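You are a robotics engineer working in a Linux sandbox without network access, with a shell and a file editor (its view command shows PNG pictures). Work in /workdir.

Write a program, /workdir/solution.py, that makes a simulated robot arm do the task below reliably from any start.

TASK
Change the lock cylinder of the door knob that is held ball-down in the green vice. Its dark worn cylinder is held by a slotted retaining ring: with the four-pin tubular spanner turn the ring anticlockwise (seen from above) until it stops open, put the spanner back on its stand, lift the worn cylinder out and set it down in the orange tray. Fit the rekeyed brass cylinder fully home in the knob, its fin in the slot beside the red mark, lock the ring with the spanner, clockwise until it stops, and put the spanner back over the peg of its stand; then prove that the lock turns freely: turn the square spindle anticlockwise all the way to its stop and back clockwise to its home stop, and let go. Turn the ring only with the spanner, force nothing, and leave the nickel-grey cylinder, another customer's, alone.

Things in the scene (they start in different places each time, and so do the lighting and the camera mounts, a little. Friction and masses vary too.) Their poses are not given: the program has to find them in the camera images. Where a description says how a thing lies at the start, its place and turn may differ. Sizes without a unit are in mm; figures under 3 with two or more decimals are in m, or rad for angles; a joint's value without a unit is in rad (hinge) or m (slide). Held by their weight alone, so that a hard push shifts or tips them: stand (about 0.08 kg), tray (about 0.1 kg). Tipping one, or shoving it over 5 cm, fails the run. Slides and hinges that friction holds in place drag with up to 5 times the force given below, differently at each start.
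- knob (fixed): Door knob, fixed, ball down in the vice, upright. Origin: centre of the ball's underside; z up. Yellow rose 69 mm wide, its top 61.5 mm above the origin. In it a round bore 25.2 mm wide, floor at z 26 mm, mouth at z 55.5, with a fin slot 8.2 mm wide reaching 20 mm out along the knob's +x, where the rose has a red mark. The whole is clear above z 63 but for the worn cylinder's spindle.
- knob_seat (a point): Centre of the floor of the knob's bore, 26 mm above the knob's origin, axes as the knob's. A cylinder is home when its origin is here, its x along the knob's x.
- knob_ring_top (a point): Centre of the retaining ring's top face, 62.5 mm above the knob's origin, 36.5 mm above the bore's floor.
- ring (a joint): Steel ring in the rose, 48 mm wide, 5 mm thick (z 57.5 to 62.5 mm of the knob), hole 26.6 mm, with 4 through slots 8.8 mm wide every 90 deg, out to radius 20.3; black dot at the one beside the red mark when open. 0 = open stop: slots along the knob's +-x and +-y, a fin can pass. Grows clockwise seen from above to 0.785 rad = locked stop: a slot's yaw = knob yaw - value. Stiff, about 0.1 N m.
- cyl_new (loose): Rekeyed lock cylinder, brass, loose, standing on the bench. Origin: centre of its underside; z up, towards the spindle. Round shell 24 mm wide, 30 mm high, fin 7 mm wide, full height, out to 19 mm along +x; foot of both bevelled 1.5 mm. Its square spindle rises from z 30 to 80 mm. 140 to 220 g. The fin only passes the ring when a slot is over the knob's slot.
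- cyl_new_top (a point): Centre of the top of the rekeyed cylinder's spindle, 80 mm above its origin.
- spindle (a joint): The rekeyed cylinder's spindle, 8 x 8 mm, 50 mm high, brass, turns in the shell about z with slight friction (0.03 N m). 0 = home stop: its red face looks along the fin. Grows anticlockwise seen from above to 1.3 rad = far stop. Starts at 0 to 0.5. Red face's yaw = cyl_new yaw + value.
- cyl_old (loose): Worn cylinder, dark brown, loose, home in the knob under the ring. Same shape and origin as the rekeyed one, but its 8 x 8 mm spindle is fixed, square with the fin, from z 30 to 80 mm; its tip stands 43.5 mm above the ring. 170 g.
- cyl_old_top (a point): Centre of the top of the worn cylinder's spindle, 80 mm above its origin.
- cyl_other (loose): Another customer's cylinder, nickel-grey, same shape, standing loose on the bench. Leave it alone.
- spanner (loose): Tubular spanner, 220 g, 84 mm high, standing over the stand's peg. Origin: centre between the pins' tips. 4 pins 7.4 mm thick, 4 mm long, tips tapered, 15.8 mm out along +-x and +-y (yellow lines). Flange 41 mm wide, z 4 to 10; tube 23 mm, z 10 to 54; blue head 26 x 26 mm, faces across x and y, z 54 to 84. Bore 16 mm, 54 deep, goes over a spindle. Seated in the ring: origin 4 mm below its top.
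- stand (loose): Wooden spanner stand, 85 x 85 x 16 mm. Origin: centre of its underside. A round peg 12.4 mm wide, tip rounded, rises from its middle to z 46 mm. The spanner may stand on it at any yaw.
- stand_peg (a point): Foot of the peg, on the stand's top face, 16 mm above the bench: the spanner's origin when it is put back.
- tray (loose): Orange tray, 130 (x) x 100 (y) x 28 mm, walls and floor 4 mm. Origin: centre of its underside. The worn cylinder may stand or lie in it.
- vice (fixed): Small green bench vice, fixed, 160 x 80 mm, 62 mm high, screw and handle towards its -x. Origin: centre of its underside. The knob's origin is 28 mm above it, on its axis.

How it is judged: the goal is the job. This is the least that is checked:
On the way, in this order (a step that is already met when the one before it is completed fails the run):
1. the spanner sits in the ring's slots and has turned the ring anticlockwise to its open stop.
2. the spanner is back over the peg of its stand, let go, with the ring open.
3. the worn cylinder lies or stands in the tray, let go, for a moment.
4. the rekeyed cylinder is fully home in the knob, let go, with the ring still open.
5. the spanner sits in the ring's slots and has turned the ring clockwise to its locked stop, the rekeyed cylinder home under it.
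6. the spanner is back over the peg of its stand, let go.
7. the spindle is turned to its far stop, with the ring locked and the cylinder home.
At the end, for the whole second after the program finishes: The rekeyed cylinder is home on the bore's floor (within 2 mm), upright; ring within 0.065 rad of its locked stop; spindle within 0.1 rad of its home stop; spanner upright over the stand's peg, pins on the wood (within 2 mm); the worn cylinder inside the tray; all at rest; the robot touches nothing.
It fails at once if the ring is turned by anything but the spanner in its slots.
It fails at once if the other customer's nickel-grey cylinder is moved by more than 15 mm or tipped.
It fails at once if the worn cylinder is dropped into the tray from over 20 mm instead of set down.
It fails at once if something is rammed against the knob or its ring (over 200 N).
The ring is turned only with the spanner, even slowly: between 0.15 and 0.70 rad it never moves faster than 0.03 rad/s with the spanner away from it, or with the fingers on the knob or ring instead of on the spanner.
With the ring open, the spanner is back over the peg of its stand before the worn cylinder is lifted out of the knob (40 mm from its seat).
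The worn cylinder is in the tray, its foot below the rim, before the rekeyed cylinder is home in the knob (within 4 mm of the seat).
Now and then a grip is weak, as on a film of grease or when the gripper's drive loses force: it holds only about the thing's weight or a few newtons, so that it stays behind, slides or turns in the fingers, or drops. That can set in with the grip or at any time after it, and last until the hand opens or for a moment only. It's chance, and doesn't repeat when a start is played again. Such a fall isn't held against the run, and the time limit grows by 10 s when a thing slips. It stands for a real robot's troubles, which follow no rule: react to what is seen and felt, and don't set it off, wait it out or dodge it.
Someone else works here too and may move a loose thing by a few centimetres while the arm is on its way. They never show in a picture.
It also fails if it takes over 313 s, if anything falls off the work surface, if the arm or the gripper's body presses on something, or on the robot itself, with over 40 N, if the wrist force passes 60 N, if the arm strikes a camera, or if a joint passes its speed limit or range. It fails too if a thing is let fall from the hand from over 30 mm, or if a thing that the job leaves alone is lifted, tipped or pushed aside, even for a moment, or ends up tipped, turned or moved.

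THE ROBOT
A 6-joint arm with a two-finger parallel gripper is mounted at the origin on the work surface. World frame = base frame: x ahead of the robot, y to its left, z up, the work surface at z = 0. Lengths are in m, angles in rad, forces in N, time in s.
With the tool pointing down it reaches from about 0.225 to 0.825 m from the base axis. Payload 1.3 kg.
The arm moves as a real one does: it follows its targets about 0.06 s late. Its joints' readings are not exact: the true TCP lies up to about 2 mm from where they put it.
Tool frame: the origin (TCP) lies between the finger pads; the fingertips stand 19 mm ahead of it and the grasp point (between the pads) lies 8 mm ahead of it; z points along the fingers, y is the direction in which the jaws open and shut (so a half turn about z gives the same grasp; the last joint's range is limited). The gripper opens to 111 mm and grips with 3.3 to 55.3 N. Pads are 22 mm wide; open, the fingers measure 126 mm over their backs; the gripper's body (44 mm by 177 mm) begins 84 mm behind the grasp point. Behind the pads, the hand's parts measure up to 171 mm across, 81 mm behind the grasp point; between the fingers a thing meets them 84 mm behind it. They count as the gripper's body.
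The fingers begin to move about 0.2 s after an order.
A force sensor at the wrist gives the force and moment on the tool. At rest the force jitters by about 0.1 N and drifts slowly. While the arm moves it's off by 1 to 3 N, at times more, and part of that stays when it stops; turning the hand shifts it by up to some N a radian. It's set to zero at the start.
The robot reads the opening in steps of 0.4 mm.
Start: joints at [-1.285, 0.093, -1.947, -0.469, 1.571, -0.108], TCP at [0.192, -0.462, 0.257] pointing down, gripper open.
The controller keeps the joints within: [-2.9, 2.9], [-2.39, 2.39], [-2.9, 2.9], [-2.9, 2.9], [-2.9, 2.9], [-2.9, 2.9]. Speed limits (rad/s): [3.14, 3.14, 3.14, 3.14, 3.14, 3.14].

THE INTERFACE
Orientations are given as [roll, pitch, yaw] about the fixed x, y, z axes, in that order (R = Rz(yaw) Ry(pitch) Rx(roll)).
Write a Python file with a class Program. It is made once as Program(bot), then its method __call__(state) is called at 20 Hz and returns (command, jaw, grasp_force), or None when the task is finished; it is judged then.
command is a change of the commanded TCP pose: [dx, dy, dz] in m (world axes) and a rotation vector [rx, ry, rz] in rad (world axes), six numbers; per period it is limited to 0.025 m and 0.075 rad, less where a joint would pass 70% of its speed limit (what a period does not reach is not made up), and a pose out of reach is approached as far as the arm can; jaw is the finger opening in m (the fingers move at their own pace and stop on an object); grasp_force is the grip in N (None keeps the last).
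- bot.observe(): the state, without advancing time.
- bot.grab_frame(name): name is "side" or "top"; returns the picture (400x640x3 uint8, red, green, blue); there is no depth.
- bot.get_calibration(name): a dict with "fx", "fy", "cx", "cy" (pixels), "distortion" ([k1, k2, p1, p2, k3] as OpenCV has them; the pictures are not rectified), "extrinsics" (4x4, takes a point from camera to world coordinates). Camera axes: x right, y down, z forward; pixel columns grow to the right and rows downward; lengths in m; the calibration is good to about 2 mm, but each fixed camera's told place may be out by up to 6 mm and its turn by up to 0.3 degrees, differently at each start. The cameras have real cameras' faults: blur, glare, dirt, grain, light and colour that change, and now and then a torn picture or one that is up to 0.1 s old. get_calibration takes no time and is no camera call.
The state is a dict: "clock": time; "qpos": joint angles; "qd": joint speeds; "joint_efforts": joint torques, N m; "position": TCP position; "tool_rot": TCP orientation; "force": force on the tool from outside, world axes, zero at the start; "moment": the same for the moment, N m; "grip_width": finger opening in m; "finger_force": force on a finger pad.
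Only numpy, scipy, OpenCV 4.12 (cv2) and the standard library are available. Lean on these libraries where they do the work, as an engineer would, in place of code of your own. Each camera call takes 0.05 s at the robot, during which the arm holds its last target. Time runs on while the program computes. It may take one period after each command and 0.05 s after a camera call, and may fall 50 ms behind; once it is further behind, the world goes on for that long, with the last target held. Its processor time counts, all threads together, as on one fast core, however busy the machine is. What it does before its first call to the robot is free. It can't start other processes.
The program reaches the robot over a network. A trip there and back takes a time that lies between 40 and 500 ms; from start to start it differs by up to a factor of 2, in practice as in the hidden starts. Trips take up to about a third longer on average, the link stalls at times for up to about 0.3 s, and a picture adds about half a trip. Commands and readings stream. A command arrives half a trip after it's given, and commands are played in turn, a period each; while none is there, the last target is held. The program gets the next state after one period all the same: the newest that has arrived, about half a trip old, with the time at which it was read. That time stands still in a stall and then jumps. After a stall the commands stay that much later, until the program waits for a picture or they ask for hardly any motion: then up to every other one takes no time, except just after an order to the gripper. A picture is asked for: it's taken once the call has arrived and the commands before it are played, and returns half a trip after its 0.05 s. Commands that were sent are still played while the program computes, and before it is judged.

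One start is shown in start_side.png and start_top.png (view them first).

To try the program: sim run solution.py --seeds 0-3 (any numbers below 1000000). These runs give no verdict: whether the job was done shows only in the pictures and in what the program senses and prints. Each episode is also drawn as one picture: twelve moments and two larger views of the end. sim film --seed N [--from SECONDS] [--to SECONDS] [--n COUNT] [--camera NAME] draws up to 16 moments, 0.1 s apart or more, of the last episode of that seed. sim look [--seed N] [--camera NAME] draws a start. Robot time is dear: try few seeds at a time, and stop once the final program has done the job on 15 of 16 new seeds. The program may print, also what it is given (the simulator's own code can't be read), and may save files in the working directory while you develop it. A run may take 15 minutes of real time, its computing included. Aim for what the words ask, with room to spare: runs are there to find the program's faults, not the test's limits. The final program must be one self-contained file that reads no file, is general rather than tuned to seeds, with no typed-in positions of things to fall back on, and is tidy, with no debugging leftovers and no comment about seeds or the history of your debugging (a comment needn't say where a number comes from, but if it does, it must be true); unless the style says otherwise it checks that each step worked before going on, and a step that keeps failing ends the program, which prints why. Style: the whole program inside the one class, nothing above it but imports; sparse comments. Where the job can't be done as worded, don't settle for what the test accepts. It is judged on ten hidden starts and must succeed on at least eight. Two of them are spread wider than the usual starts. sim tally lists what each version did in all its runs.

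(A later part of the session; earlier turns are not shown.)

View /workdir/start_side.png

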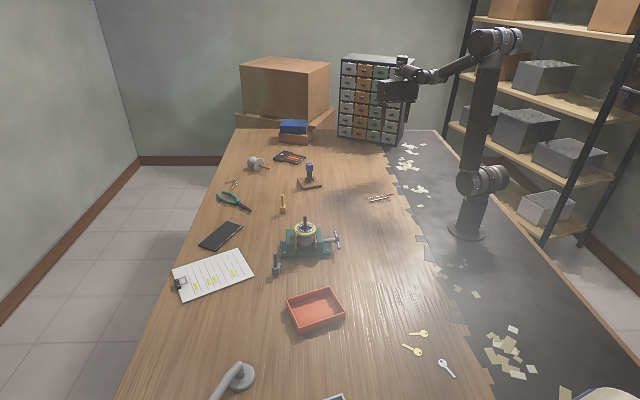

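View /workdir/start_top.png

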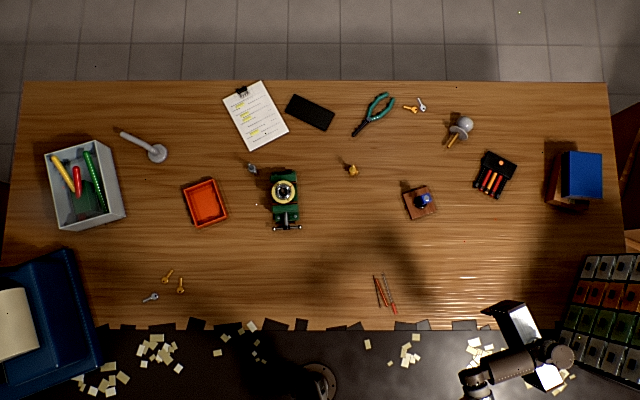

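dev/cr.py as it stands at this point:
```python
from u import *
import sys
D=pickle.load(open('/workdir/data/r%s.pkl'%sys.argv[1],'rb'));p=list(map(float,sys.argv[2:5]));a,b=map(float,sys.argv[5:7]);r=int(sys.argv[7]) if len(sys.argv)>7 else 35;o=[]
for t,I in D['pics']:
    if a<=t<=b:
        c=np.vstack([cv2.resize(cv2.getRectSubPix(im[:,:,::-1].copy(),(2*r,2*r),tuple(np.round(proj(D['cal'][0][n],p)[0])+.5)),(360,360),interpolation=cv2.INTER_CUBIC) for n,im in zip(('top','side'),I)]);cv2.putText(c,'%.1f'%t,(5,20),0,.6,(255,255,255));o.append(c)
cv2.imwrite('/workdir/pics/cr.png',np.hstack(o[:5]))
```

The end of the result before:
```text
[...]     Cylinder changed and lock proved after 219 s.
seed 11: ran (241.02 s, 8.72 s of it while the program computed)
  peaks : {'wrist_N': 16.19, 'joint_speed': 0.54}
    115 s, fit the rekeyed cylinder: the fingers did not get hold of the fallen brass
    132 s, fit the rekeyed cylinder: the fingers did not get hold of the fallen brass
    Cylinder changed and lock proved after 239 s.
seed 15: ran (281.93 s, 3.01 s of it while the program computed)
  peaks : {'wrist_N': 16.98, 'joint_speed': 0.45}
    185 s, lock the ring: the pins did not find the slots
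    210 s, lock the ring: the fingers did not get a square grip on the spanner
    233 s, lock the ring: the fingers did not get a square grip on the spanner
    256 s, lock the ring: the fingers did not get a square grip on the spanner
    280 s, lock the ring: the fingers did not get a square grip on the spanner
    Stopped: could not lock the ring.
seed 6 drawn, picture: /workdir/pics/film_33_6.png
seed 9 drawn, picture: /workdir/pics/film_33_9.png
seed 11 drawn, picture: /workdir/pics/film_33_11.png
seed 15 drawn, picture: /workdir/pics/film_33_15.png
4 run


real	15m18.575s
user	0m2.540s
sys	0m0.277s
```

```bash
cd /workdir; f(){ echo == $1; awk -v a=$2 -v b=$3 '$1>=a&&$1<=b' data/r$1.txt | cut -c1-215; }; f 15 40 212; f 11 18 22; f 11 84 170; f 9 140 185;  f 6 88 175 | grep -v close_j; python3 dev/pl.py data/r15.pkl 124 200; python3 dev/cr.py 11 .533 .096 .03 0 140
```

View /workdir/pics/p.png

View /workdir/pics/cr.png

```text
== 15
  40.2 draw_out(0.1540) -> None | o155.7 e[0.1 0.1 1.7] y0.828 w25.9 L[-1.15  0.03]
  48.1 set_down(0.0905 0.0865) -> 0.0862 | o86.2 e[ 1.   0.6 -0.1] y-0.365 w25.9 L[11.03 -0.05]
  53.3 turn_to_stop(1 0.5696 0.2500 0.7500) -> (True, np.float64(0.22921357790864388)) | o86.2 e[ 0.7  0.3 -0.1] y0.231 w25.9 L[14.26 -0.77]
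  53.5 turn_ring(1) -> None | o86.2 e[ 0.7  0.3 -0.1] y0.238 w25.9 L[14.34 -0.91]
  55.3 draw_out(0.1540) -> None | o153.5 e[-1.2  0.3 -0.5] y0.165 w25.9 L[ 0.12 -0.  ]
  57.6 identify(stand 0.0000 [0.4689 0.2451]) -> S([0.4679 0.2551] z0.000 q1.5 yaw 9.00 t[0.4679 0.2551 0.1992] q1.5) | o154.4 e[-0.2  0.4  0.4] y0.163 w25.9 L[-0.64 -0.  ]
  63.6 set_down(0.0160) -> 0.0155 | o15.5 e[ 1.1  0.8 -0.1] y0.164 w25.9 L[8.53 0.  ]
  66.7 identify(spanner 0.0160 [0.4689 0.2451]) -> S([0.4699 0.2458] z0.016 q2.6 yaw 9.00 s[0.47   0.2457 0.121 ] q1.7 t[0.4692 0.246  1.4744] q0.8) | o211.3 e[-0.3  0.2  1.3] y0.164 w59.8 L[1.56 0.01]
  66.7 stow_spanner() -> None | o211.3 e[-0.3  0.2  1.3] y0.164 w59.8 L[1.56 0.01]
  72.8 close_jaws(45.0000) -> None | o118.4 e[-0.2  0.4  0.4] y0.140 w7.7 L[0.22 0.01]
  73.0 pinch(worn [0.453  0.0494] 0.0540) -> [0.4529 0.0498] | o54.0 e[-0.1 -0.   0.4] y0.140 w7.7 L[0.22 0.01]
  75.9 draw_out(0.1255) -> None | o119.5 e[ 0.   0.6 -6. ] y0.140 w7.7 L[-1.75  0.01]
  78.9 identify(tray 0.0000 [ 0.5038 -0.2892]) -> S([ 0.5012 -0.2939] z0.000 q1.0 yaw 9.00 s[ 0.5012 -0.2939  0.3967] q1.0) | o125.8 e[0.1 0.9 0.3] y0.140 w7.7 L[-1.55 -0.01]
  84.7 set_down(0.0040) -> 0.0036 | o3.6 e[ 1.3 -0.5 -0. ] y0.140 w7.7 L[7.66 0.  ]
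  86.5 remove_worn() -> None | o135.2 e[ -0.4   0.2 -74.8] y0.139 w41.7 L[ 0.05 -0.  ]
  88.7 identify(brass 0.0000 [ 0.5492 -0.1479]) -> S([ 0.5479 -0.1508] z0.000 q0.1 yaw 9.00 s[ 0.5479 -0.1508  4.2676] q0.1) | o211.3 e[-0.5 -0.9  1.3] y0.137 w41.7 L[ 1.56 -0.01]
  90.5 identify(brass 0.0000 [ 0.5492 -0.1479] 0.0800) -> S([ 0.5489 -0.1478] z0.000 q1.4 yaw 9.00 t[ 0.5489 -0.1478  4.1742] q1.4) | o209.8 e[47.6 36.2 -0.2] y0.130 w41.7 L[ 0.83 -0.02]
  90.5 identify(brass 0.0000 [ 0.5539 -0.1478]) -> S([ 0.549  -0.1479] z0.000 q1.4 yaw 9.00 t[ 0.549  -0.1479  4.2067] q1.4) | o209.8 e[47.6 36.2 -0.2] y0.130 w41.7 L[ 0.83 -0.02]
  90.5 identify(brass 0.0000 [ 0.5489 -0.1428]) -> S([ 0.549  -0.1479] z0.000 q1.4 yaw 9.00 t[ 0.549  -0.1479  4.2169] q1.4) | o209.8 e[47.6 36.2 -0.2] y0.130 w41.7 L[ 0.83 -0.02]
  90.5 identify(brass 0.0000 [ 0.5439 -0.1478]) -> S([ 0.549  -0.1477] z0.000 q1.4 yaw 9.00 t[ 0.549  -0.1477  4.1783] q1.4) | o209.8 e[47.6 36.2 -0.2] y0.130 w41.7 L[ 0.83 -0.02]
  90.5 identify(brass 0.0000 [ 0.5489 -0.1528]) -> S([ 0.5492 -0.1479] z0.000 q1.4 yaw 9.00 t[ 0.5492 -0.1479  4.2354] q1.4) | o209.8 e[47.6 36.2 -0.2] y0.130 w41.7 L[ 0.83 -0.02]
  90.5 best_yaw() -> 4.1888 | o209.8 e[47.6 36.2 -0.2] y0.130 w41.7 L[ 0.83 -0.02]
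  90.5 search(brass) -> None | o209.8 e[47.6 36.2 -0.2] y0.130 w41.7 L[ 0.83 -0.02]
 102.3 close_jaws(45.0000) -> None | o64.3 e[-0.3  0.3  0.3] y1.297 w7.7 L[-0.48  0.01]
 102.5 pinch(brass [ 0.549  -0.1479] 0.0000 False) -> [ 0.5486 -0.1478] | o0.0 e[0.  0.2 0.3] y1.297 w7.7 L[-0.03  0.01]
 106.4 close_jaws(45.0000) -> None | o64.1 e[-0.3 -0.   0.1] y-0.274 w7.7 L[-0.33 -0.01]
 106.6 pinch(brass [ 0.5486 -0.1478] 0.0000 False) -> [ 0.5486 -0.148 ] | o-0.0 e[-0.3  0.1  0.1] y-0.274 w7.7 L[-0.29 -0.02]
 108.5 draw_out(0.1255) -> None | o125.9 e[-1.1  0.7  0.4] y-0.273 w7.7 L[-1.38 -0.02]
 114.5 set_down(0.0905 0.0835 0.0540) -> 0.0900 | o90.0 e[ 1.3  0.2 -0.3] y0.599 w7.7 L[10.07 -0.01]
 122.3 set_down(0.0905 0.0835 0.0540) -> 0.0541 | o54.1 e[ 0.9  0.5 -0.1] y0.445 w7.7 L[10.94 -0.06]
 123.9 fit_rekeyed() -> None | o146.4 e[ -0.8   0.6 -63.6] y0.445 w57.9 L[ 1.3 -0. ]
 126.2 identify(spanner 0.0160 [0.4689 0.2451]) -> S([0.4702 0.2462] z0.016 q3.3 yaw 9.00 s[0.47   0.2457 0.1213] q1.7 t[0.4705 0.2467 0.089 ] q1.6) | o210.5 e[-0.2  0.3  0.5] y0.444 w57.9 L[ 1.45 -0.03]
 132.6 close_jaws(45.0000) -> None | o90.5 e[ 0.1 -0.1  0.5] y1.734 w25.9 L[ 0.41 -0.01]
 132.9 pinch(spanner [0.4689 0.2451] 0.0160 False) -> [0.469  0.2451] | o16.0 e[-0.  -0.1  0.5] y1.734 w25.9 L[ 0.51 -0.01]
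 136.7 close_jaws(45.0000) -> None | o90.4 e[-0.2  0.1  0.4] y0.163 w25.9 L[ 0.01 -0.02]
 137.0 pinch(spanner [0.469  0.2451] 0.0160 False) -> [0.469  0.2452] | o16.0 e[-0.3  0.   0.4] y0.163 w25.9 L[ 0.04 -0.02]
 138.9 close_jaws(45.0000) -> None | o90.4 e[-0.3  0.2  0.4] y0.164 w25.9 L[ 0.08 -0.01]
 139.2 pinch(spanner [0.469  0.2452] 0.0156) -> [0.4689 0.2454] | o15.6 e[-0.2  0.   0.4] y0.164 w25.9 L[-0.06 -0.02]
 141.6 close_jaws(45.0000) -> None | o90.6 e[-0.2  0.8  0.6] y0.164 w25.9 L[ 0.21 -0.03]
 142.0 pinch(spanner [0.4689 0.2454] 0.0156) -> [0.4688 0.2464] | o15.6 e[-0.1 -0.1  0.6] y0.164 w25.9 L[ 0.09 -0.02]
 143.9 draw_out(0.1540) -> None | o154.0 e[-1.2 -0.2  0. ] y0.164 w25.9 L[-2.33 -0.01]
 150.9 set_down(0.0905 0.0865) -> 0.0901 | o90.1 e[ 1.1  0.5 -0.1] y0.169 w25.9 L[13.56 -0.01]
 155.2 set_down(0.0905) -> 0.0902 | o90.2 e[ 1.3 -0.5 -0.1] y0.763 w25.9 L[ 9.04 -0.01]
 155.2 gauge(0.7642 0.0941) -> None | o90.5 e[ 1.3 -0.5 -0.1] y0.763 w25.9 L[ 9.04 -0.01]
 159.5 set_down(0.0905 0.0865) -> 0.0904 | o90.4 e[ 1.1  0.2 -0.1] y0.170 w25.9 L[10.61 -0.02]
 163.0 set_down(0.0905 0.0865) -> 0.0904 | o90.4 e[ 1.2  0.1 -0.1] y0.276 w25.9 L[8.95 0.  ]
 166.7 set_down(0.0905 0.0865) -> 0.0904 | o90.4 e[ 1.1 -0.2 -0.1] y0.066 w25.9 L[13.53  0.01]
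 170.6 set_down(0.0905 0.0865) -> 0.0903 | o90.3 e[ 1.3  0.2 -0.1] y0.385 w25.9 L[8.59 0.01]
 174.6 set_down(0.0905 0.0865) -> 0.0904 | o90.4 e[ 0.9  1.5 -0.1] y-0.049 w25.9 L[11.52 -0.02]
 178.9 set_down(0.0905 0.0865) -> 0.0904 | o90.4 e[ 1.3 -0.1 -0.1] y0.524 w25.9 L[10.06  0.01]
 183.6 set_down(0.0905 0.0865) -> 0.0903 | o90.3 e[ 0.9  0.4 -0.2] y-0.196 w25.9 L[14.3   0.01]
 185.0 turn_ring(-1) -> TROUBLE the pins did not find the slots | o170.9 e[ -0.6  -0.3 -39.1] y-0.197 w76.0 L[2.15 0.02]
 188.9 feel_top() -> 0.1731 | o192.1 e[  0.6   1.4 -17.9] y-0.194 w1.2 L[10.53  0.01]
 195.2 close_jaws(45.0000) -> None | o163.7 e[0.  0.8 0.6] y1.374 w26.6 L[-0.68 -0.01]
 196.9 close_jaws(45.0000) -> None | o163.8 e[0.2 0.9 0.7] y1.396 w26.6 L[-0.19 -0.02]
 198.8 close_jaws(45.0000) -> None | o163.4 e[-0.3  0.5  0.3] y1.375 w26.6 L[-1.08 -0.01]
 200.8 close_jaws(45.0000) -> None | o163.6 e[0.3 0.3 0.5] y1.399 w26.6 L[-0.86 -0.02]
 202.6 close_jaws(45.0000) -> None | o163.0 e[-0.6  0.  -0.1] y1.374 w27.0 L[-1.59 -0.  ]
 204.5 close_jaws(45.0000) -> None | o164.2 e[0.3 0.8 1.1] y1.415 w27.0 L[-0.42 -0.02]
 206.3 close_jaws(45.0000) -> None | o164.0 e[-0.1  0.6  0.9] y1.375 w26.6 L[-1.45 -0.01]
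 208.2 close_jaws(45.0000) -> None | o164.1 e[0.1 0.4 1. ] y1.399 w26.6 L[-0.95 -0.01]
 209.6 pinch(spanner [0.4539 0.0498] 0.0891 False) -> TROUBLE the fingers did not get a square grip on the spanner | o163.2 e[ -0.7  -0.  -46.8] y1.376 w38.6 L[-0.36 -0.01]
 209.6 turn_ring(-1) -> TROUBLE the fingers did not get a square grip on the spanner | o163.2 e[ -0.7  -0.  -46.8] y1.376 w38.6 L[-0.36 -0.01]
== 11
  18.4 close_jaws(45.0000) -> None | o118.6 e[0.9 0.5 0.6] y0.349 w7.7 L[0.38 0.  ]
  18.5 pinch(worn [ 0.4634 -0.1174] 0.0540 True) -> [ 0.4629 -0.116 ] | o54.0 e[1.  0.3 0.6] y0.349 w7.7 L[ 0.46 -0.  ]
  20.2 identify(spanner 0.0160) -> S([0.3847 0.2086] z0.016 q2.9 yaw 9.00 t[ 0.3843  0.2092 -0.0275] q1.5 s[0.385  0.2075 1.4154] q1.4) | o160.8 e[ -0.6   0.6 -49.2] y0.349 w57.9 L[-0.02  0.  ]
  20.2 best_yaw() -> 1.4399 | o160.8 e[ -0.6   0.6 -49.2] y0.349 w57.9 L[-0.02  0.  ]
  20.2 identify(brass 0.0000) -> S([ 0.2004 -0.5267] z0.000 q1.1 yaw 9.00 t[ 0.2004 -0.5267  5.1217] q1.1) | o160.8 e[ -0.6   0.6 -49.2] y0.349 w57.9 L[-0.02  0.  ]
  20.2 identify(brass 0.0000 [ 0.2054 -0.5267]) -> S([ 0.1996 -0.5277] z0.000 q1.1 yaw 9.00 t[ 0.1996 -0.5277  5.1649] q1.1) | o160.8 e[ -0.6   0.6 -49.2] y0.349 w57.9 L[-0.02  0.  ]
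  20.2 identify(brass 0.0000 [ 0.2004 -0.5217]) -> S([ 0.2004 -0.5257] z0.000 q1.1 yaw 9.00 t[ 0.2004 -0.5257  5.1034] q1.1) | o160.8 e[ -0.6   0.6 -49.2] y0.349 w57.9 L[-0.02  0.  ]
  20.2 identify(brass 0.0000 [ 0.1954 -0.5267]) -> S([ 0.1997 -0.528 ] z0.000 q1.1 yaw 9.00 t[ 0.1997 -0.528   5.1366] q1.1) | o160.8 e[ -0.6   0.6 -49.2] y0.349 w57.9 L[-0.02  0.  ]
  20.2 identify(brass 0.0000 [ 0.2004 -0.5317]) -> S([ 0.2004 -0.5273] z0.000 q1.1 yaw 9.00 t[ 0.2004 -0.5273  5.1248] q1.1) | o160.8 e[ -0.6   0.6 -49.2] y0.349 w57.9 L[-0.02  0.  ]
  20.2 best_yaw() -> 5.0615 | o160.8 e[ -0.6   0.6 -49.2] y0.349 w57.9 L[-0.02  0.  ]
  20.2 identify(tray 0.0000) -> S([ 0.6175 -0.3028] z0.000 q2.1 yaw 9.00 s[ 0.6168 -0.3048  0.29  ] q1.5 t[ 0.6205 -0.3008  0.3024] q0.6) | o160.8 e[ -0.6   0.6 -49.2] y0.349 w57.9 L[-0.02  0.  ]
  20.2 best_yaw() -> 0.2618 | o160.8 e[ -0.6   0.6 -49.2] y0.349 w57.9 L[-0.02  0.  ]
  20.2 feel_knob() -> None | o160.8 e[ -0.6   0.6 -49.2] y0.349 w57.9 L[-0.02  0.  ]
== 11
  87.2 identify(brass 0.0000 [ 0.2005 -0.5267]) -> S([ 0.1888 -0.5377] z0.000 q0.1 yaw 9.00 s[ 0.1888 -0.5377  2.2757] q0.1) | o210.5 e[0.1 0.3 0.5] y0.348 w41.7 L[1.82 0.  ]
  88.2 identify(brass 0.0000 [ 0.2005 -0.5267] 0.0800) -> S([ 0.1738 -0.5621] z0.000 q0.9 yaw 9.00 t[ 0.1738 -0.5621  2.0337] q0.9) | o209.6 e[ 52.6 -52.3  -0.4] y0.359 w41.7 L[1.31 0.  ]
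  88.2 identify(lying brass 0.0000 [ 0.2005 -0.5267] 0.0800) -> S([ 0.1692 -0.5641] z0.000 q0.5 yaw 9.00 t[ 0.1692 -0.5641  4.8396] q0.5) | o209.6 e[ 52.6 -52.3  -0.4] y0.359 w41.7 L[1.31 0.  ]
  88.2 identify(brass 0.0000 [ 0.1788 -0.5621]) -> S([ 0.1742 -0.5616] z0.000 q1.2 yaw 9.00 t[ 0.1738 -0.5616  2.0495] q0.9 s[ 0.1829 -0.5566  2.059 ] q0.3) | o209.6 e[ 52.6 -52.3  -0.4] y0.359 w41.7 L[1.31 0.  ]
  88.2 identify(brass 0.0000 [ 0.1738 -0.5571]) -> S([ 0.1738 -0.5616] z0.000 q0.8 yaw 9.00 t[ 0.1738 -0.5616  2.0515] q0.8) | o209.6 e[ 52.6 -52.3  -0.4] y0.359 w41.7 L[1.31 0.  ]
  88.2 identify(brass 0.0000 [ 0.1688 -0.5621]) -> S([ 0.1742 -0.5609] z0.000 q1.2 yaw 9.00 t[ 0.1737 -0.5608  2.0458] q0.8 s[ 0.1834 -0.555   2.1001] q0.4) | o209.6 e[ 52.6 -52.3  -0.4] y0.359 w41.7 L[1.31 0.  ]
  88.2 identify(brass 0.0000 [ 0.1738 -0.5671]) -> S([ 0.1735 -0.5613] z0.000 q0.8 yaw 9.00 t[ 0.1735 -0.5613  2.0349] q0.8) | o209.6 e[ 52.6 -52.3  -0.4] y0.359 w41.7 L[1.31 0.  ]
  88.2 best_yaw() -> 2.0944 | o209.6 e[ 52.6 -52.3  -0.4] y0.359 w41.7 L[1.31 0.  ]
  88.2 search(brass) -> None | o209.6 e[ 52.6 -52.3  -0.4] y0.359 w41.7 L[1.31 0.  ]
  94.0 identify(brass 0.0000 [ 0.1742 -0.5616]) -> S([ 0.1711 -0.5605] z0.000 q0.2 yaw 9.00 t[ 0.1711 -0.5605  2.0568] q0.2) | o210.5 e[-0.   0.3  0.5] y0.349 w41.7 L[1.87 0.01]
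  94.9 identify(brass 0.0000 [ 0.1742 -0.5616] 0.0800) -> S([ 0.0866 -0.5125] z0.000 q0.8 yaw 9.00 t[ 0.0866 -0.5125  2.5397] q0.8) | o209.3 e[ 26.3 -60.1  -0.7] y0.353 w41.7 L[1.97 0.  ]
  94.9 identify(lying brass 0.0000 [ 0.1742 -0.5616] 0.0800) -> S([ 0.0809 -0.5157] z0.000 q0.6 yaw 9.00 t[ 0.0809 -0.5157  5.638 ] q0.6) | o209.3 e[ 26.3 -60.1  -0.7] y0.353 w41.7 L[1.97 0.  ]
  94.9 identify(brass 0.0000 [ 0.0916 -0.5125]) -> S([ 0.0866 -0.5125] z0.000 q0.8 yaw 9.00 t[ 0.0866 -0.5125  2.5603] q0.8) | o209.3 e[ 26.3 -60.1  -0.7] y0.353 w41.7 L[1.97 0.  ]
  94.9 identify(brass 0.0000 [ 0.0866 -0.5075]) -> S([ 0.0863 -0.5127] z0.000 q0.9 yaw 9.00 t[ 0.0863 -0.5127  2.5184] q0.9) | o209.3 e[ 26.3 -60.1  -0.7] y0.353 w41.7 L[1.97 0.  ]
  94.9 identify(brass 0.0000 [ 0.0816 -0.5125]) -> S([ 0.0863 -0.5126] z0.000 q0.8 yaw 9.00 t[ 0.0863 -0.5126  2.5098] q0.8) | o209.3 e[ 26.3 -60.1  -0.7] y0.353 w41.7 L[1.97 0.  ]
  94.9 identify(brass 0.0000 [ 0.0866 -0.5175]) -> S([ 0.0835 -0.5057] z0.000 q0.7 yaw 9.00 t[ 0.0835 -0.5057  4.9585] q0.7) | o209.3 e[ 26.3 -60.1  -0.7] y0.353 w41.7 L[1.97 0.  ]
  98.6 identify(brass 0.0000 None 0.0800) -> S([0.1753 0.1678] z0.000 q0.8 yaw 9.00 t[0.1753 0.1678 5.7765] q0.8) | o210.5 e[-21.8  -6.3   0.5] y0.348 w41.7 L[ 1.76 -0.  ]
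  98.6 identify(lying brass 0.0000 None 0.0800) -> S([0.5268 0.0823] z0.000 q1.0 yaw 9.00 s[0.5268 0.0823 4.6284] q1.0) | o210.5 e[-21.8  -6.3   0.5] y0.348 w41.7 L[ 1.76 -0.  ]
  98.6 best_yaw() -> 4.6284 | o210.5 e[-21.8  -6.3   0.5] y0.348 w41.7 L[ 1.76 -0.  ]
  98.6 search(brass) -> None | o210.5 e[-21.8  -6.3   0.5] y0.348 w41.7 L[ 1.76 -0.  ]
  98.6 free_spot([0.5268 0.0823]) -> [0.615 0.075] | o210.5 e[-21.8  -6.3   0.5] y0.348 w41.7 L[ 1.76 -0.  ]
 113.5 close_jaws(45.0000) -> None | o22.4 e[-0.2  0.2  0.4] y1.487 w0.4 L[ 0.07 -0.  ]
 115.3 stand_up(brass S([0.5268 0.0823] z0.000 q1.0 yaw 4.63 s[0.5268 0.0823 4.6284] q1.0)) -> TROUBLE the fingers did not get hold of the fallen brass | o121.3 e[ -2.1  -0.  -88.7] y1.487 w34.4 L[-1.15  0.  ]
 115.3 fit_rekeyed() -> TROUBLE the fingers did not get hold of the fallen brass | o121.3 e[ -2.1  -0.  -88.7] y1.487 w34.4 L[-1.15  0.  ]
 116.9 identify(brass 0.0000 [0.5237 0.0454] 0.2000) -> S([0.5279 0.0894] z0.000 q1.0 yaw 9.00 s[0.5279 0.0894 4.2137] q1.0) | o212.1 e[31.1 60.1  2.1] y1.404 w34.4 L[-0.25  0.01]
 116.9 identify(lying brass 0.0000 [0.5237 0.0454] 0.2000) -> S([0.5284 0.08  ] z0.000 q1.3 yaw 9.00 s[0.5284 0.08   4.6208] q1.3) | o212.1 e[31.1 60.1  2.1] y1.404 w34.4 L[-0.25  0.01]
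 116.9 best_yaw() -> 4.6208 | o212.1 e[31.1 60.1  2.1] y1.404 w34.4 L[-0.25  0.01]
 116.9 search(brass) -> None | o212.1 e[31.1 60.1  2.1] y1.404 w34.4 L[-0.25  0.01]
 116.9 free_spot([0.5284 0.08  ]) -> [0.615 0.075] | o212.1 e[31.1 60.1  2.1] y1.404 w34.4 L[-0.25  0.01]
 130.7 close_jaws(45.0000) -> None | o22.4 e[-0.2  0.2  0.4] y1.479 w0.4 L[-0.16 -0.01]
 132.5 stand_up(brass S([0.5284 0.08  ] z0.000 q1.3 yaw 4.62 s[0.5284 0.08   4.6208] q1.3)) -> TROUBLE the fingers did not get hold of the fallen brass | o140.2 e[ -2.3   0.3 -69.8] y1.479 w34.4 L[ 0.58 -0.  ]
 132.5 fit_rekeyed() -> TROUBLE the fingers did not get hold of the fallen brass | o140.2 e[ -2.3   0.3 -69.8] y1.479 w34.4 L[ 0.58 -0.  ]
 134.0 identify(brass 0.0000 [0.525  0.0432] 0.2000) -> S([0.528  0.0896] z0.000 q1.4 yaw 9.00 s[0.528  0.0896 4.2744] q1.4) | o212.2 e[31.8 60.3  2.2] y1.400 w34.4 L[-1.63  0.  ]
 134.0 identify(lying brass 0.0000 [0.525  0.0432] 0.2000) -> S([0.5277 0.0816] z0.000 q1.4 yaw 9.00 s[0.5277 0.0816 4.6182] q1.4) | o212.2 e[31.8 60.3  2.2] y1.400 w34.4 L[-1.63  0.  ]
 134.0 identify(brass 0.0000 [0.533  0.0896]) -> S([0.5279 0.0901] z0.000 q1.3 yaw 9.00 s[0.5279 0.0901 4.2004] q1.3) | o212.2 e[31.8 60.3  2.2] y1.400 w34.4 L[-1.63  0.  ]
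 134.0 identify(brass 0.0000 [0.528  0.0946]) -> S([0.5282 0.0896] z0.000 q1.5 yaw 9.00 s[0.5282 0.0896 4.2585] q1.5) | o212.2 e[31.8 60.3  2.2] y1.400 w34.4 L[-1.63  0.  ]
 134.0 identify(brass 0.0000 [0.523  0.0896]) -> S([0.5282 0.0894] z0.000 q1.4 yaw 9.00 s[0.5282 0.0894 4.2445] q1.4) | o212.2 e[31.8 60.3  2.2] y1.400 w34.4 L[-1.63  0.  ]
 134.0 identify(brass 0.0000 [0.528  0.0846]) -> S([0.5278 0.0895] z0.000 q1.5 yaw 9.00 s[0.5278 0.0895 4.3033] q1.5) | o212.2 e[31.8 60.3  2.2] y1.400 w34.4 L[-1.63  0.  ]
 134.0 best_yaw() -> 4.1888 | o212.2 e[31.8 60.3  2.2] y1.400 w34.4 L[-1.63  0.  ]
 134.0 search(brass) -> None | o212.2 e[31.8 60.3  2.2] y1.400 w34.4 L[-1.63  0.  ]
 140.7 identify(brass 0.0000 [0.5282 0.0896]) -> S([0.5273 0.0899] z0.000 q1.8 yaw 9.00 s[0.5278 0.0895 4.273 ] q1.2 t[0.5247 0.0908 4.44  ] q0.5) | o210.5 e[-0.2  0.5  0.5] y1.382 w34.4 L[0.37 0.01]
 146.4 close_jaws(45.0000) -> None | o64.4 e[-0.2  0.2  0.4] y1.297 w7.7 L[-0.1  0. ]
 146.6 pinch(brass [0.5282 0.0896] 0.0000 False) -> [0.528  0.0897] | o-0.0 e[0.  0.1 0.4] y1.297 w7.7 L[-0.14  0.  ]
 150.4 close_jaws(45.0000) -> None | o64.1 e[-0.3 -0.1  0.1] y-0.275 w7.7 L[0.11 0.01]
 150.6 pinch(brass [0.528  0.0897] 0.0000 False) -> [0.5279 0.0895] | o-0.0 e[-0.3  0.1  0.1] y-0.274 w7.7 L[-0.27  0.01]
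 152.4 draw_out(0.1255) -> None | o127.0 e[0.2 0.2 1.5] y-0.274 w7.7 L[-1.04  0.01]
 158.2 set_down(0.0905 0.0835 0.0540) -> 0.0900 | o90.0 e[ 1.3  0.4 -0.3] y-0.763 w7.7 L[ 8.98 -0.03]
 161.9 set_down(0.0905 0.0835 0.0540) -> 0.0900 | o90.0 e[ 1.2 -0.5 -0.1] y-0.909 w7.7 L[9.61 0.  ]
 169.2 set_down(0.0905 0.0835 0.0540) -> 0.0540 | o54.0 e[ 0.9  0.5 -0.1] y-1.078 w7.7 L[10.06 -0.01]
== 9
 141.8 close_jaws(45.0000) -> None | o90.1 e[-0.5  0.2  0.1] y-0.179 w25.9 L[0.14 0.01]
 142.0 pinch(spanner [ 0.4214 -0.2298] 0.0160 False) -> [ 0.4214 -0.2297] | o16.0 e[-0.5  0.1  0.1] y-0.179 w25.9 L[ 0.09 -0.  ]
 144.0 draw_out(0.1540) -> None | o154.3 e[-0.7  1.   0.3] y-0.179 w25.9 L[-2.17  0.01]
 152.4 set_down(0.0905 0.0865) -> 0.0845 | o84.5 e[ 0.2 -0.4 -2.3] y-0.183 w25.9 L[ 7.67 -0.11]
 153.8 turn_ring(-1) -> TROUBLE the spanner slides in the fingers | o169.4 e[ -0.8   0.5 -40.6] y-0.179 w76.0 L[ 1.61 -0.01]
 158.5 feel_top() -> 0.1696 | o188.6 e[  0.8   0.5 -21.4] y-0.184 w1.2 L[10.91 -0.05]
 164.8 close_jaws(45.0000) -> None | o160.0 e[-0.2  0.2  0.4] y1.391 w26.2 L[ 0.3  -0.01]
 165.0 pinch(spanner [0.468  0.0912] 0.0856 False) -> [0.4678 0.0912] | o85.6 e[0.  0.1 0.4] y1.391 w26.2 L[ 0.32 -0.01]
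 168.7 close_jaws(45.0000) -> None | o159.7 e[-0.4  0.3  0.1] y-0.180 w26.2 L[0.43 0.02]
 168.9 pinch(spanner [0.4678 0.0912] 0.0856 False) -> [0.4678 0.0914] | o85.6 e[-0.4  0.1  0.1] y-0.179 w26.2 L[0.37 0.02]
 173.7 set_down(0.0905 0.0865) -> 0.0855 | o85.5 e[ 0.5  0.6 -0.1] y-0.181 w26.2 L[ 8.71 -0.06]
 181.1 turn_to_stop(-1 0.8608 0.2500 0.7500) -> (True, np.float64(-1.1162744333853147)) | o85.4 e[-0.   0.5 -0.2] y-1.118 w25.9 L[12.85  0.57]
 181.3 turn_ring(-1) -> None | o85.4 e[-0.   0.5 -0.2] y-1.125 w25.9 L[13.2   0.72]
 183.0 draw_out(0.1540) -> None | o154.0 e[-0.2  0.6 -0. ] y-1.050 w25.9 L[ 0.11 -0.01]
== 6
  88.2 pinch(brass [0.5412 0.1484] 0.0000 False) -> [0.5407 0.1486] | o-0.0 e[-0.  -0.3  0.2] y1.297 w7.7 L[-0.21 -0.03]
  90.0 draw_out(0.1255) -> None | o126.3 e[-0.8  0.5  0.8] y1.297 w7.7 L[-1.88 -0.04]
  92.8 set_down(0.0905 0.0835 0.0540) -> TROUBLE the brass slipped out of the fingers | o194.9 e[ -0.7   0.2 -15.1] y0.825 w50.6 L[-0.18 -0.04]
  92.8 fit_rekeyed() -> TROUBLE the brass slipped out of the fingers | o194.9 e[ -0.7   0.2 -15.1] y0.825 w50.6 L[-0.18 -0.04]
 101.6 feel_top() -> 0.0000 | o161.1 e[ -4.1  -0.1 -48.9] y0.825 w1.2 L[-1.9  0. ]
 103.1 identify(brass 0.0000 [0.4804 0.075 ] 0.2000) -> S([0.5112 0.1873] z0.000 q2.7 yaw 9.00 s[0.5129 0.1903 0.1452] q1.3 t[0.5095 0.1855 5.8494] q1.3) | o211.1 e[ 6.2 34.5  1.1] y0.820 w1.2 L[ 0.32 -0.  ]
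 103.1 identify(lying brass 0.0000 [0.4804 0.075 ] 0.2000) -> S([0.5128 0.1861] z0.000 q3.0 yaw 9.00 t[0.5112 0.1862 6.0449] q1.6 s[0.5146 0.1858 6.0176] q1.4) | o211.1 e[ 6.2 34.5  1.1] y0.820 w1.2 L[ 0.32 -0.  ]
 103.1 best_yaw() -> 6.0449 | o211.1 e[ 6.2 34.5  1.1] y0.820 w1.2 L[ 0.32 -0.  ]
 103.1 search(brass) -> None | o211.1 e[ 6.2 34.5  1.1] y0.820 w1.2 L[ 0.32 -0.  ]
 103.1 free_spot([0.5128 0.1861]) -> [ 0.485 -0.38 ] | o211.1 e[ 6.2 34.5  1.1] y0.820 w1.2 L[ 0.32 -0.  ]
 123.9 set_down(0.0000) -> -0.0009 | o-0.9 e[ 0.6 -0.8 -0.5] y-2.239 w8.5 L[7.41 0.  ]
 139.2 set_down(0.0060 0.0000 -0.0060) -> -0.0048 | o-4.8 e[ 0.2 -1.6 -0.1] y-2.237 w8.1 L[ 7.77 -0.06]
 142.3 stand_up(brass S([0.5128 0.1861] z0.000 q3.0 yaw 6.04 t[0.5112 0.1862 6.0449] q1.6 s[0.5146 0.1858 6.0176] q1.4)) -> None | o212.3 e[ 0.9 -0.5  2.3] y-2.234 w42.1 L[ 2.47 -0.03]
 144.1 identify(brass 0.0000 [ 0.4817 -0.3861] 0.2000) -> S([ 0.4716 -0.3952] z0.000 q4.2 yaw 9.00 s[ 0.4717 -0.3983  5.0277] q2.5 t[ 0.4713 -0.3944  5.2575] q1.7) | o213.2 e[30.2  3.1  3.2] y-2.241 w42.1 L[ 2.9  -0
 144.1 identify(lying brass 0.0000 [ 0.4817 -0.3861] 0.2000) -> S([ 0.4723 -0.4011] z0.000 q2.3 yaw 9.00 s[ 0.471  -0.4064  4.6281] q1.6 t[ 0.4748 -0.3979  4.9124] q0.7) | o213.2 e[30.2  3.1  3.2] y-2.241 w42.1 L[ 2
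 144.1 identify(brass 0.0000 [ 0.4766 -0.3952]) -> S([ 0.4715 -0.395 ] z0.000 q4.2 yaw 9.00 s[ 0.4716 -0.399   5.0454] q2.5 t[ 0.4711 -0.394   5.2378] q1.7) | o213.2 e[30.2  3.1  3.2] y-2.241 w42.1 L[ 2.9  -0.05]
 144.1 identify(brass 0.0000 [ 0.4716 -0.3902]) -> S([ 0.472  -0.3953] z0.000 q4.2 yaw 9.00 s[ 0.4719 -0.3979  5.0632] q2.5 t[ 0.4718 -0.3947  5.2546] q1.7) | o213.2 e[30.2  3.1  3.2] y-2.241 w42.1 L[ 2.9  -0.05]
 144.1 identify(brass 0.0000 [ 0.4666 -0.3952]) -> S([ 0.4717 -0.3951] z0.000 q4.2 yaw 9.00 s[ 0.4719 -0.3979  5.2364] q2.4 t[ 0.4713 -0.3944  5.264 ] q1.7) | o213.2 e[30.2  3.1  3.2] y-2.241 w42.1 L[ 2.9  -0.05]
 144.1 identify(brass 0.0000 [ 0.4716 -0.4002]) -> S([ 0.4719 -0.3953] z0.000 q4.2 yaw 9.00 s[ 0.4718 -0.3984  5.1106] q2.4 t[ 0.4717 -0.3946  5.2384] q1.7) | o213.2 e[30.2  3.1  3.2] y-2.241 w42.1 L[ 2.9  -0.05]
 144.1 best_yaw() -> 5.0615 | o213.2 e[30.2  3.1  3.2] y-2.241 w42.1 L[ 2.9  -0.05]
 144.1 search(brass) -> None | o213.2 e[30.2  3.1  3.2] y-2.241 w42.1 L[ 2.9  -0.05]
 149.4 identify(brass 0.0000 [ 0.4715 -0.395 ]) -> S([ 0.4716 -0.3957] z0.000 q4.1 yaw 9.00 s[ 0.4709 -0.3991  4.7922] q2.5 t[ 0.4722 -0.3948  4.2941] q1.6) | o210.0 e[ 0.1  0.6 -0. ] y-2.235 w42.1 L[ 1.69 -0.05]
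 156.0 pinch(brass [ 0.4715 -0.395 ] 0.0000 False) -> [ 0.4715 -0.3951] | o-0.0 e[-0.2  0.4  0.2] y-0.972 w7.7 L[0.16 0.02]
 159.7 pinch(brass [ 0.4715 -0.3951] 0.0000 False) -> [ 0.4712 -0.3947] | o0.0 e[0.2 0.1 0.3] y0.599 w7.7 L[ 0.3  -0.02]
 161.5 draw_out(0.1255) -> None | o126.3 e[-0.4  0.8  0.8] y0.599 w7.7 L[-1.11 -0.02]
 171.4 set_down(0.0905 0.0835 0.0540) -> 0.0541 | o54.1 e[ 0.5  0.6 -0.1] y0.826 w7.7 L[12.15 -0.04]
 172.9 fit_rekeyed() -> None | o167.7 e[ -0.6   0.8 -42.3] y0.826 w57.9 L[0.84 0.01]
```

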